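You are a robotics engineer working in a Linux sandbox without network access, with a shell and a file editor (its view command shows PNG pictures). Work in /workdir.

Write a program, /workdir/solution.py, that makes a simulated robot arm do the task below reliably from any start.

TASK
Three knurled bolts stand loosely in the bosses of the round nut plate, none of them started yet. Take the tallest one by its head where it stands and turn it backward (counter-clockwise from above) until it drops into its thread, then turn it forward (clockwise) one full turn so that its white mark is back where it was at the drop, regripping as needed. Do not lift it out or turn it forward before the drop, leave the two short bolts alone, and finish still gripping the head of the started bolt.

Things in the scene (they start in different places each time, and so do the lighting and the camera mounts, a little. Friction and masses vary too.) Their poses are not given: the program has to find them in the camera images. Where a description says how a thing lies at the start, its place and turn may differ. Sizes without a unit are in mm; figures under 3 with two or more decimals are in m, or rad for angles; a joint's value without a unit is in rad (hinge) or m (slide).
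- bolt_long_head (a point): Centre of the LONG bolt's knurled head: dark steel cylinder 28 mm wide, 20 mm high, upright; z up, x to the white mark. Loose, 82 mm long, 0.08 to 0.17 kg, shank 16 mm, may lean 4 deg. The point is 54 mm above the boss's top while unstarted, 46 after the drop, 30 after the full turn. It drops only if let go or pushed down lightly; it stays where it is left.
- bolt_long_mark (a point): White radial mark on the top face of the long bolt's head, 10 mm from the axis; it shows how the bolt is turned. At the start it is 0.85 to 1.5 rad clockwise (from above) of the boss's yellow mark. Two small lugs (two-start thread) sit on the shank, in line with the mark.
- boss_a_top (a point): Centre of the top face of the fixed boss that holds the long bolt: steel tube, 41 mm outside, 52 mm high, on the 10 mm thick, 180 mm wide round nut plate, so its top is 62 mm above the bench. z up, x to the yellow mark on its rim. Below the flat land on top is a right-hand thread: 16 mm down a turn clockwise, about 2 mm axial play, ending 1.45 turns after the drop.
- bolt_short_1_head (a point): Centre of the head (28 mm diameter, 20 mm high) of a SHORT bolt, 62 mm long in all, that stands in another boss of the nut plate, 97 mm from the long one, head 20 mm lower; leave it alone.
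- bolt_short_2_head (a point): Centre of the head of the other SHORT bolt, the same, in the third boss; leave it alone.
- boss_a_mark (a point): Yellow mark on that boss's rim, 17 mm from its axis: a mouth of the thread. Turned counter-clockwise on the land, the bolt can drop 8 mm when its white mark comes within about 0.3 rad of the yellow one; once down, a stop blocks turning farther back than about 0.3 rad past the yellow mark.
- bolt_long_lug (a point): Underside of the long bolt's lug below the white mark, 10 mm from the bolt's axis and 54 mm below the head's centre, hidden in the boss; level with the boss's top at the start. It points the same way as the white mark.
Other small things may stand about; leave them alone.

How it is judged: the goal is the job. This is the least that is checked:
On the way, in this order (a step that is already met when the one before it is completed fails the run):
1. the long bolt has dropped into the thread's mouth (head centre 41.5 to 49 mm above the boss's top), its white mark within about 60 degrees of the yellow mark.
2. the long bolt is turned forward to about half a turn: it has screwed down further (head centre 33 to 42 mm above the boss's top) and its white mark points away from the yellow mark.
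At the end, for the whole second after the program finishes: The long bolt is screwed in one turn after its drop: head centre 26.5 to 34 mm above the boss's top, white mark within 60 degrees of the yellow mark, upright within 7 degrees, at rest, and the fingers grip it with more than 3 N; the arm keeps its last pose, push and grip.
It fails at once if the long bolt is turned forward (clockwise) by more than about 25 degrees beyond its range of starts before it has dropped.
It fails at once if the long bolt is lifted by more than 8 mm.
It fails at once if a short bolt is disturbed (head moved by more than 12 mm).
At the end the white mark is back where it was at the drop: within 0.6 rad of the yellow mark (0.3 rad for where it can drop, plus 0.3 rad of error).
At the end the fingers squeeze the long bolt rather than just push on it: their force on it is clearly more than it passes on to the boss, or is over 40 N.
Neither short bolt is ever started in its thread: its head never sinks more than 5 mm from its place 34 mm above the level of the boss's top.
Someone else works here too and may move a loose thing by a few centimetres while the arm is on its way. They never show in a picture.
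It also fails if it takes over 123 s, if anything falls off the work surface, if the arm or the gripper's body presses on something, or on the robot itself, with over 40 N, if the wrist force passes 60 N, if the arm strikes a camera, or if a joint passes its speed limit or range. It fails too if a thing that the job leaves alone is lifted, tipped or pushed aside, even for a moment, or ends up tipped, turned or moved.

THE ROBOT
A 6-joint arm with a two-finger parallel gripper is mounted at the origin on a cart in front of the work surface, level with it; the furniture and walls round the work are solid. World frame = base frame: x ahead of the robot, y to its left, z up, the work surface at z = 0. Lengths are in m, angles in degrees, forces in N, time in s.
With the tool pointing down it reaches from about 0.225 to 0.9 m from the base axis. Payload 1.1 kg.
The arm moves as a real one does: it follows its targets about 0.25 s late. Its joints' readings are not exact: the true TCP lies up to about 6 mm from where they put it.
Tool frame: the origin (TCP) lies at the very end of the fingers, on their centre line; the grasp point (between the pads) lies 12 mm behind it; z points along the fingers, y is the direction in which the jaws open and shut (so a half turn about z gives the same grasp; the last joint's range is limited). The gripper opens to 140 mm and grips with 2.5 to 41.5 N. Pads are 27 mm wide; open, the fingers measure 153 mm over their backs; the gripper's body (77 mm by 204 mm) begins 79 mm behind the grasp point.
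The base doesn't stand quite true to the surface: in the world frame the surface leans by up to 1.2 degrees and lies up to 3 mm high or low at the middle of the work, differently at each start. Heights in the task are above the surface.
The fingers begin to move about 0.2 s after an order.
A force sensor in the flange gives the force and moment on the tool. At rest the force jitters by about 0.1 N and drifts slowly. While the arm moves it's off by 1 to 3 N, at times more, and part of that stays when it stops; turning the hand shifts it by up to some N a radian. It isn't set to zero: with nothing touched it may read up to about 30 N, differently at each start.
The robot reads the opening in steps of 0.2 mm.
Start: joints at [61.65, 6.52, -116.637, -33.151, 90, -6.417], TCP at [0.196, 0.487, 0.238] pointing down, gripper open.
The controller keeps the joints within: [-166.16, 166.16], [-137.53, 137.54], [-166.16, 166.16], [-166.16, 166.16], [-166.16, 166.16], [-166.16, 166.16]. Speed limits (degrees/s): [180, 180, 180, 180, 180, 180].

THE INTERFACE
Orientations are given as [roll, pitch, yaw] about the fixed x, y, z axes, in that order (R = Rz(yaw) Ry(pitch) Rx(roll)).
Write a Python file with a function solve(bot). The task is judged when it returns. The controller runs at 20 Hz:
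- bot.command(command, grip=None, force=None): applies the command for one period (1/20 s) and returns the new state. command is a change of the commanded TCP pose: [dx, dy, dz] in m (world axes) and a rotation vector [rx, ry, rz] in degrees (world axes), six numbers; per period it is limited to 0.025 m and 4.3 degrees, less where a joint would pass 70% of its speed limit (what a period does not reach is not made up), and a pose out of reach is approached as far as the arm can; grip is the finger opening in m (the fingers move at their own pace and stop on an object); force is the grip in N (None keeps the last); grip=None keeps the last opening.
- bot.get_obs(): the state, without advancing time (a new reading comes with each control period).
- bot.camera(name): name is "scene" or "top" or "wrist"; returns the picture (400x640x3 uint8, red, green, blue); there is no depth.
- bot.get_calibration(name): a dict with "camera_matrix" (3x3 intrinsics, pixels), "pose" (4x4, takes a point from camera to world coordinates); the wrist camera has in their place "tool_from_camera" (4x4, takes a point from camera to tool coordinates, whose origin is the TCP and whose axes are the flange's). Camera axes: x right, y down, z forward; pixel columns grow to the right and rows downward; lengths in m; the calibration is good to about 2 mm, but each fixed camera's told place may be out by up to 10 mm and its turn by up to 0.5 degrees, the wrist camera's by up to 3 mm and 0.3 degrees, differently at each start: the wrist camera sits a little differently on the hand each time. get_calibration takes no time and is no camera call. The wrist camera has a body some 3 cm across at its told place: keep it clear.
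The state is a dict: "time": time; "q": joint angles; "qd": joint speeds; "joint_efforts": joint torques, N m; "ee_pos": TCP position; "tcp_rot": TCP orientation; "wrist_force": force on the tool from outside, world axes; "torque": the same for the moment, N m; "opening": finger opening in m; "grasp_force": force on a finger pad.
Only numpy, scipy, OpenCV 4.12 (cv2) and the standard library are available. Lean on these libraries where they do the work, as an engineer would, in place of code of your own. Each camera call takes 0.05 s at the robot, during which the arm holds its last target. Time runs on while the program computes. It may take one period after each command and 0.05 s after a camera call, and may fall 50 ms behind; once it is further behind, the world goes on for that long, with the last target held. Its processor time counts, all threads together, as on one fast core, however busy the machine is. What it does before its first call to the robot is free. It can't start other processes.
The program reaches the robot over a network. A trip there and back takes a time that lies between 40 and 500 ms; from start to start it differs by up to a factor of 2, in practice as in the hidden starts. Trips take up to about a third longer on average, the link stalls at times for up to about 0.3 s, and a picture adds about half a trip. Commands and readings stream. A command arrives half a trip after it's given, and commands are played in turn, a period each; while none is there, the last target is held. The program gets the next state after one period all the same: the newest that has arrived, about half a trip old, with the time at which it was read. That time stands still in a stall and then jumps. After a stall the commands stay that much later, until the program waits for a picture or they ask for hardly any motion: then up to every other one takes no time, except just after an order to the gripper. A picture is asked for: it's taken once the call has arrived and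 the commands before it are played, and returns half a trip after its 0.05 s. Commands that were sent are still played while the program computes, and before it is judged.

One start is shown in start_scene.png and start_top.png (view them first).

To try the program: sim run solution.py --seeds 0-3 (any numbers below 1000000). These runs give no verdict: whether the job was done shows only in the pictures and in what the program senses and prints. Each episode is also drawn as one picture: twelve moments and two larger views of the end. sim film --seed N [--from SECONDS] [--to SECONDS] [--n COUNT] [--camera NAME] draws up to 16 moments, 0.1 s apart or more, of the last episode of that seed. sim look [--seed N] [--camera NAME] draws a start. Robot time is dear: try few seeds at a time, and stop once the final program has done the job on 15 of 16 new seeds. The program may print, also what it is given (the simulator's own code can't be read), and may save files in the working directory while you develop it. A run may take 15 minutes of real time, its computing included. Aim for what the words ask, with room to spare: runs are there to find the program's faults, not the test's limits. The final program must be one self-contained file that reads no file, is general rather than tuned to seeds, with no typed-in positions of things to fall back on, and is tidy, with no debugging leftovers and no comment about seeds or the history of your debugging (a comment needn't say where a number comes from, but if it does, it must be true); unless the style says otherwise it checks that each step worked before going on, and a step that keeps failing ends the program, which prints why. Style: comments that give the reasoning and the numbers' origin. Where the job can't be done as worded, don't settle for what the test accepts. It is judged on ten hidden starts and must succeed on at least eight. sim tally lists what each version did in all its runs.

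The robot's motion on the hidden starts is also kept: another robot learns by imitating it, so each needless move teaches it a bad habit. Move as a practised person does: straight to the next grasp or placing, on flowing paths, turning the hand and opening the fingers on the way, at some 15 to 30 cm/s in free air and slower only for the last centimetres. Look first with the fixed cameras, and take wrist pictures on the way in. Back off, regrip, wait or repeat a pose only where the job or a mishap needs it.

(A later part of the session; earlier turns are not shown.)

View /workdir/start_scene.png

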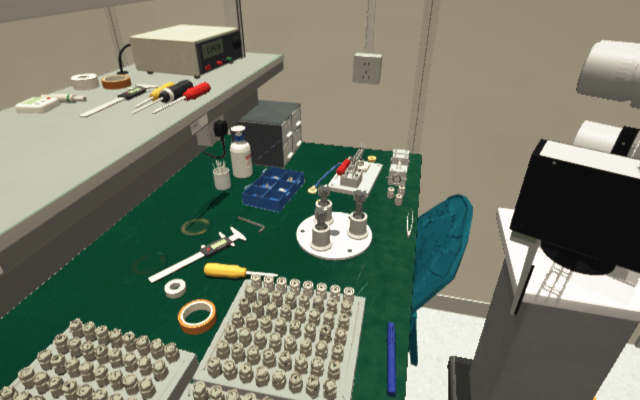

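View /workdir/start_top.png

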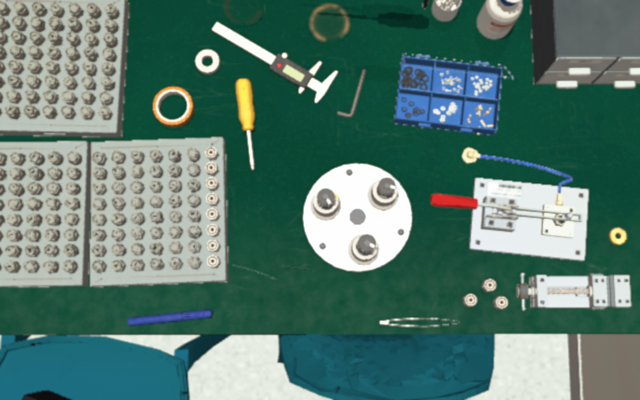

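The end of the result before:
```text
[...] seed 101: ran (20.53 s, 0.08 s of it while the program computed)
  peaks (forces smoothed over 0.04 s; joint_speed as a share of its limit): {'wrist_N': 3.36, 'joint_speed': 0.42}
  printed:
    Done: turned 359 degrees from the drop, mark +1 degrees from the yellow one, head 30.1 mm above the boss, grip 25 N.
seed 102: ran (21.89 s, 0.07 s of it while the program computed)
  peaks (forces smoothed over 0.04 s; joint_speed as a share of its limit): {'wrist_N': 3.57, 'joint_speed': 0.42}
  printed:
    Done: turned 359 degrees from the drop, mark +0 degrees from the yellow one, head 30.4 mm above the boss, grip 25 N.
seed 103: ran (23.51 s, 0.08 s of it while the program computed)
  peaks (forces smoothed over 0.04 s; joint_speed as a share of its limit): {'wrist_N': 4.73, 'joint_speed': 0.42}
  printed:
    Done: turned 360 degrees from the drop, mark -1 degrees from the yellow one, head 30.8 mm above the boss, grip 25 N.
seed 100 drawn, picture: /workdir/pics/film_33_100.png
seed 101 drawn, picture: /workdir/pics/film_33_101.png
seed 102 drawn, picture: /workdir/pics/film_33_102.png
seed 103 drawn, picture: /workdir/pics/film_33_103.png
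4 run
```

```bash
cd /workdir; sim run solution.py --seeds 104-109 | grep -v -E "printed|drawn"; sim run solution.py --seeds 110-115 | grep -v -E "printed|drawn"; ls pics | grep -E "_1[01][0-9]\.png"
```

```text
seed 104: ran (23.33 s, 0.18 s of it while the program computed)
  peaks (forces smoothed over 0.04 s; joint_speed as a share of its limit): {'wrist_N': 2.72, 'joint_speed': 0.41}
    Done: turned 359 degrees from the drop, mark +1 degrees from the yellow one, head 29.9 mm above the boss, grip 25 N.
seed 105: ran (23.37 s, 0.07 s of it while the program computed)
  peaks (forces smoothed over 0.04 s; joint_speed as a share of its limit): {'wrist_N': 1.5, 'joint_speed': 0.41}
    Done: turned 362 degrees from the drop, mark -0 degrees from the yellow one, head 29.0 mm above the boss, grip 25 N.
seed 106: ran (22.17 s, 0.08 s of it while the program computed)
  peaks (forces smoothed over 0.04 s; joint_speed as a share of its limit): {'wrist_N': 1.35, 'joint_speed': 0.42}
    Done: turned 361 degrees from the drop, mark -0 degrees from the yellow one, head 29.7 mm above the boss, grip 25 N.
seed 107: ran (22.27 s, 0.17 s of it while the program computed)
  peaks (forces smoothed over 0.04 s; joint_speed as a share of its limit): {'wrist_N': 1.38, 'joint_speed': 0.41}
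    Done: turned 359 degrees from the drop, mark +1 degrees from the yellow one, head 29.1 mm above the boss, grip 25 N.
seed 108: ran (22.87 s, 0.13 s of it while the program computed)
  peaks (forces smoothed over 0.04 s; joint_speed as a share of its limit): {'wrist_N': 2.01, 'joint_speed': 0.42}
    Done: turned 361 degrees from the drop, mark -1 degrees from the yellow one, head 29.4 mm above the boss, grip 25 N.
seed 109: ran (21.51 s, 0.13 s of it while the program computed)
  peaks (forces smoothed over 0.04 s; joint_speed as a share of its limit): {'wrist_N': 3.31, 'joint_speed': 0.42}
    Done: turned 359 degrees from the drop, mark +0 degrees from the yellow one, head 31.7 mm above the boss, grip 25 N.
6 run
seed 110: ran (21.04 s, 0.07 s of it while the program computed)
  peaks (forces smoothed over 0.04 s; joint_speed as a share of its limit): {'wrist_N': 1.7, 'joint_speed': 0.42}
    Done: turned 360 degrees from the drop, mark +1 degrees from the yellow one, head 30.4 mm above the boss, grip 25 N.
seed 111: ran (20.51 s, 0.08 s of it while the program computed)
  peaks (forces smoothed over 0.04 s; joint_speed as a share of its limit): {'wrist_N': 1.45, 'joint_speed': 0.42}
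    Done: turned 361 degrees from the drop, mark -0 degrees from the yellow one, head 29.3 mm above the boss, grip 25 N.
seed 112: ran (20.38 s, 0.07 s of it while the program computed)
  peaks (forces smoothed over 0.04 s; joint_speed as a share of its limit): {'wrist_N': 1.35, 'joint_speed': 0.42}
    Done: turned 360 degrees from the drop, mark -1 degrees from the yellow one, head 29.3 mm above the boss, grip 25 N.
seed 113: ran (21.6 s, 0.07 s of it while the program computed)
  peaks (forces smoothed over 0.04 s; joint_speed as a share of its limit): {'wrist_N': 4.81, 'joint_speed': 0.42}
    Done: turned 359 degrees from the drop, mark +1 degrees from the yellow one, head 31.6 mm above the boss, grip 25 N.
seed 114: ran (21.18 s, 0.08 s of it while the program computed)
  peaks (forces smoothed over 0.04 s; joint_speed as a share of its limit): {'wrist_N': 1.79, 'joint_speed': 0.42}
    Done: turned 361 degrees from the drop, mark +0 degrees from the yellow one, head 30.9 mm above the boss, grip 25 N.
seed 115: ran (20.32 s, 0.13 s of it while the program computed)
  peaks (forces smoothed over 0.04 s; joint_speed as a share of its limit): {'wrist_N': 1.9, 'joint_speed': 0.42}
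    Done: turned 360 degrees from the drop, mark +0 degrees from the yellow one, head 29.3 mm above the boss, grip 25 N.
6 run
film_33_100.png
film_33_101.png
film_33_102.png
film_33_103.png
film_39_104.png
film_39_105.png
film_39_106.png
film_39_107.png
film_39_108.png
film_39_109.png
film_45_110.png
film_45_111.png
film_45_112.png
film_45_113.png
film_45_114.png
film_45_115.png
```

```bash
cd /workdir; python3 -c "
import cv2,glob
fs=sorted(glob.glob('pics/film_*_1[01][0-9].png'),key=lambda f:f[-7:])
I=[cv2.convertScaleAbs(cv2.imread(f)[675:1075,60:540],alpha=1.4) for f in fs]
cv2.imwrite('z.png',cv2.vconcat([cv2.hconcat(I[i:i+4]) for i in range(0,16,4)]))"; sim film --seed 113 --from 5 --to 20.5 --n 16 --camera wrist; sim tally
```

View /workdir/z.png

```text
picture: /workdir/pics/part_0_113.png
version 1, probe0.py: 2 runs, on seeds 0-1; peak wrist force 0 N, highest fall 0 mm, largest shift of a thing to be left alone 0 mm
version 2, p1.py: 3 runs, on seeds 0-1,11; peak wrist force 0 N, highest fall 0 mm, largest shift of a thing to be left alone 0 mm
version 3, probe0.py: 13 runs, on seeds 2-14; peak wrist force 0 N, highest fall 0 mm, largest shift of a thing to be left alone 0 mm
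version 4, dev.py: 1 runs, on seeds 0; peak wrist force 1 N, highest fall 0 mm, largest shift of a thing to be left alone 0 mm
version 5, dev.py: 4 runs, on seeds 1-2,11,13; peak wrist force 5 N, highest fall 0 mm, largest shift of a thing to be left alone 0 mm
version 6, dev.py: 4 runs, on seeds 1,3,7,13; peak wrist force 4 N, highest fall 0 mm, largest shift of a thing to be left alone 0 mm
version 7, dev1.py: 1 runs, on seeds 4; peak wrist force 16 N, highest fall 0 mm, largest shift of a thing to be left alone 0 mm
version 8, dev2.py: 1 runs, on seeds 12; peak wrist force 1 N, highest fall 0 mm, largest shift of a thing to be left alone 0 mm
version 9, solution.py as it stands: 16 runs, on seeds 100-115; peak wrist force 5 N, highest fall 0 mm, largest shift of a thing to be left alone 0 mm
```

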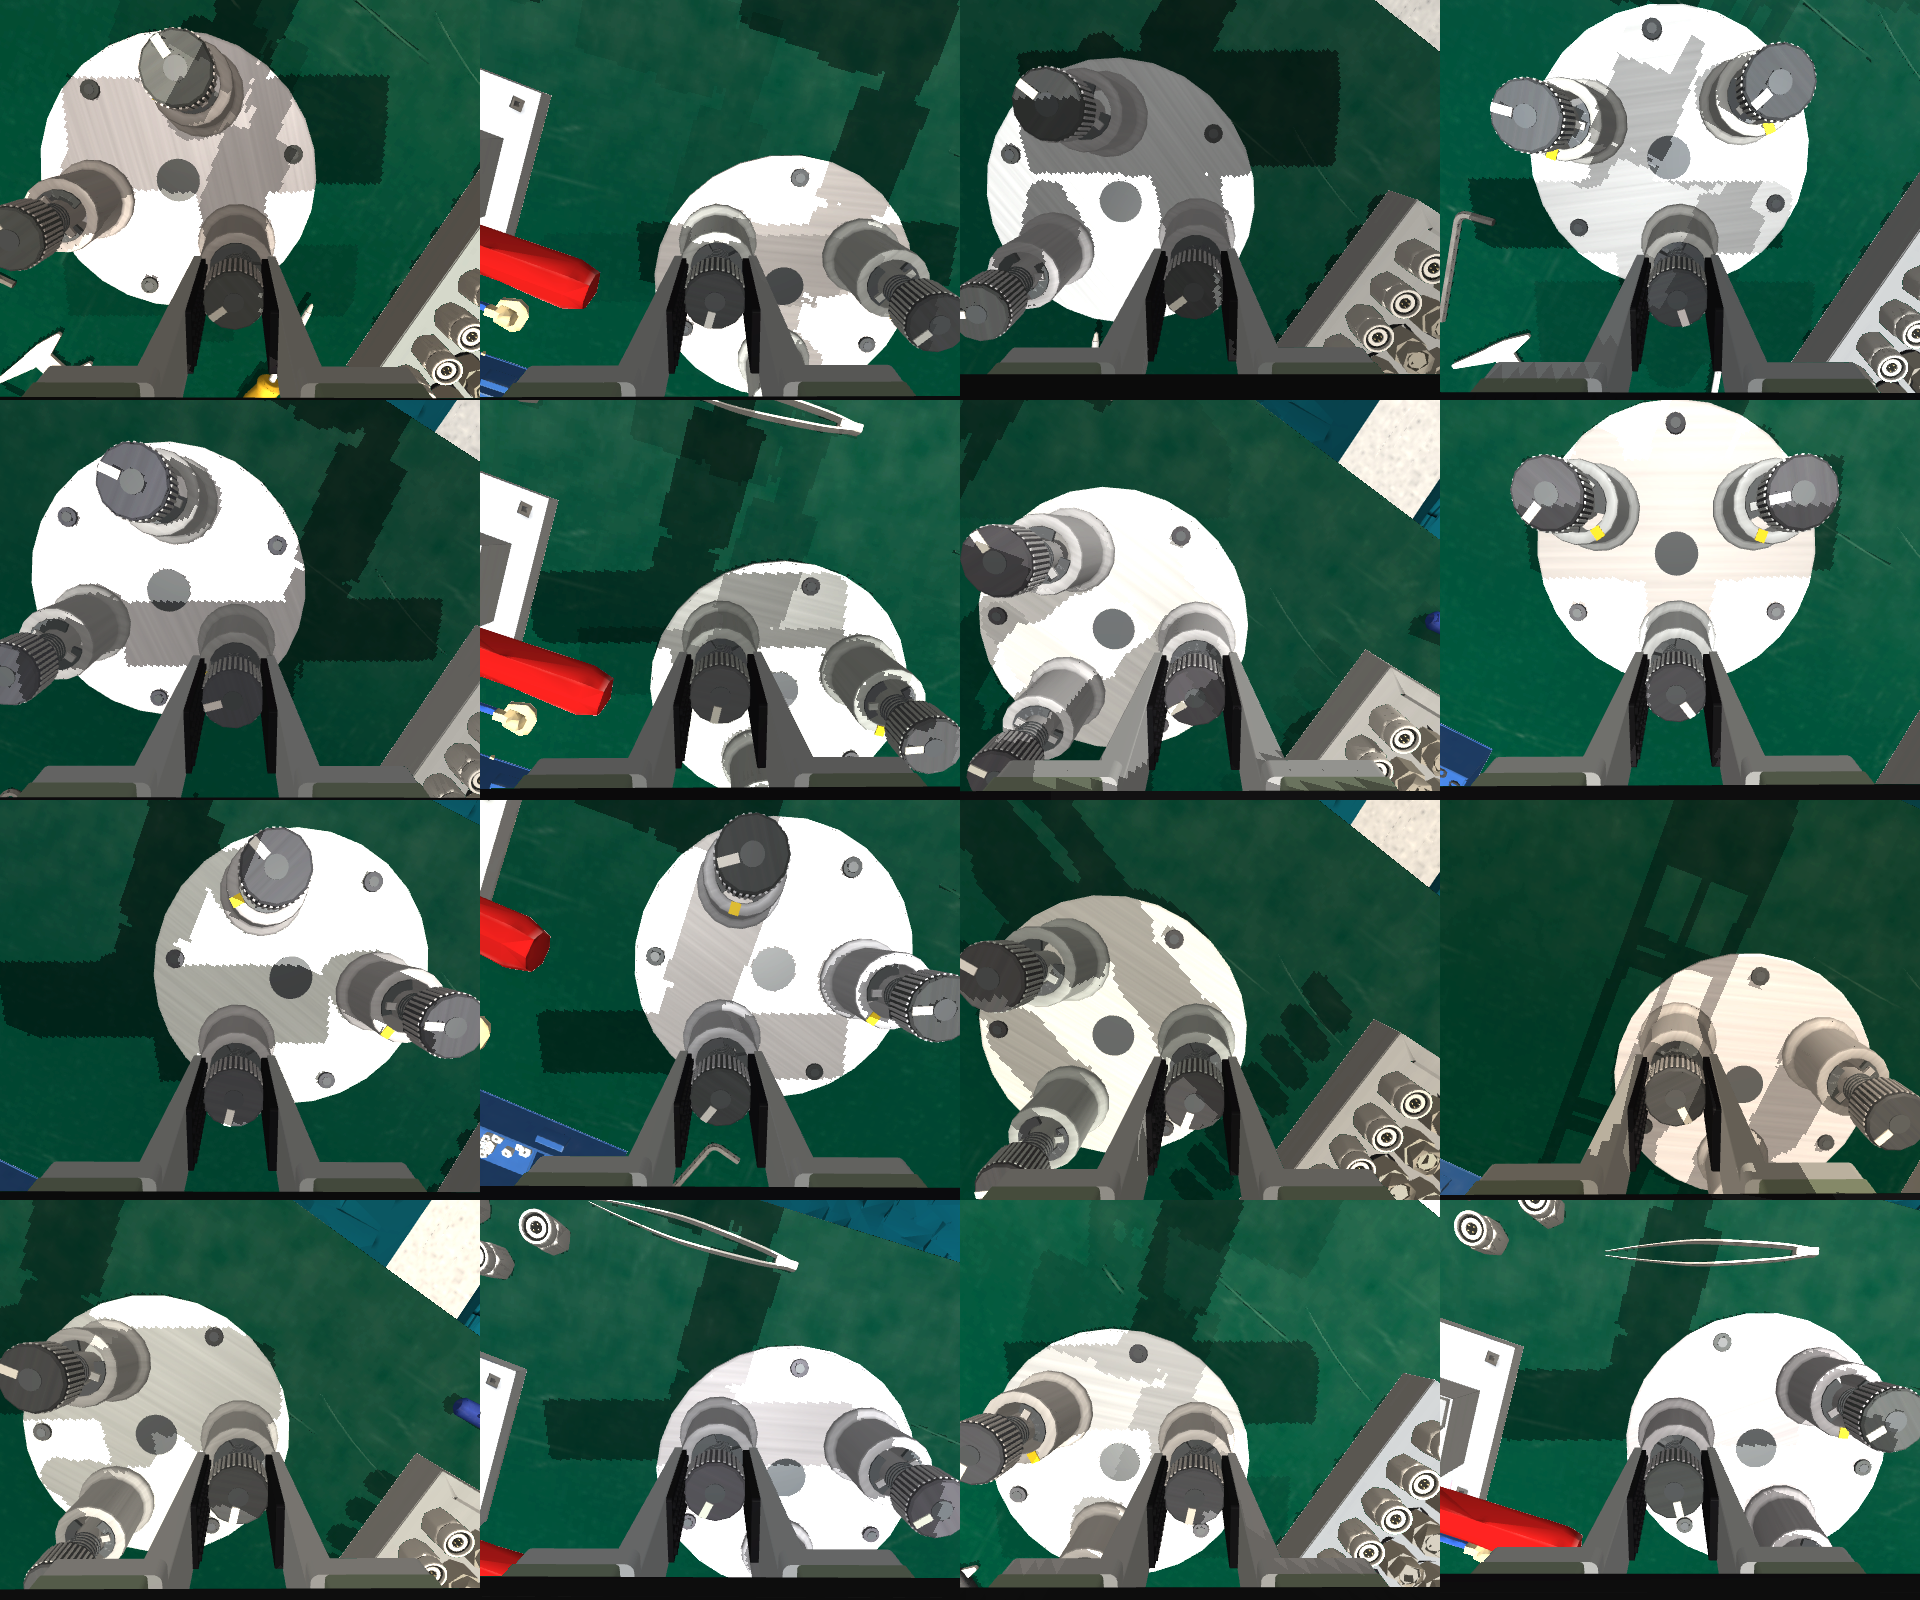

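View /workdir/pics/part_0_113.png

```bash
cd /workdir; mkdir -p dev_files; mv d t?.py probe?.py p1.py lib0.py fit0.py dev.py dev1.py dev2.py inj?.py wrap.py show.py z.png dev_files/; rm -rf __pycache__; ls; grep -n -E "open\(|seed|print" solution.py
```

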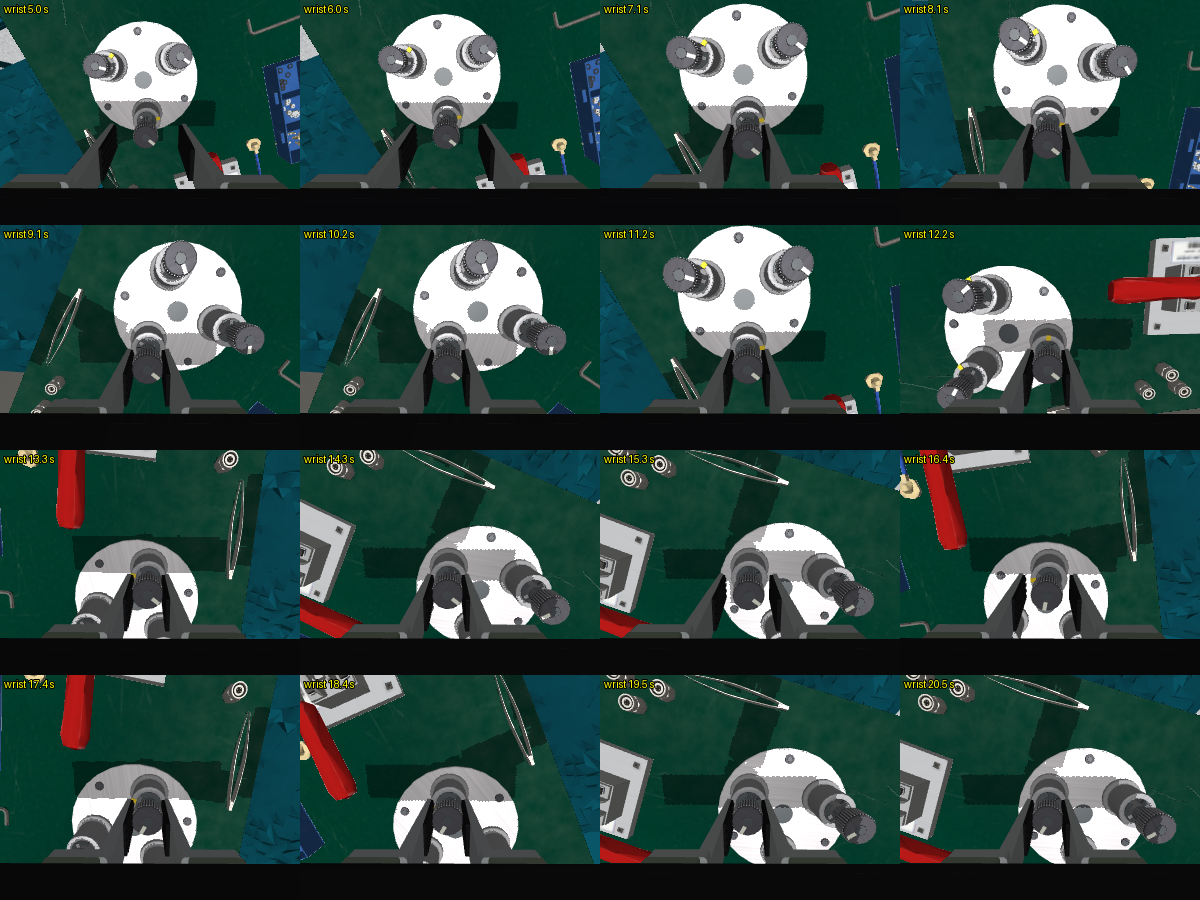

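```text
dev_files
pics
solution.py
start_scene.png
start_top.png
518:    def wait_open(self):
603:        arm.wait_open()
623:        print("The bolt did not follow the hand down; letting go to look again.")
625:        arm.wait_open()
673:        print("Done: turned %.0f degrees from the drop, mark %+.0f degrees from the yellow one, "
678:        print("Stopped:", failure)
```

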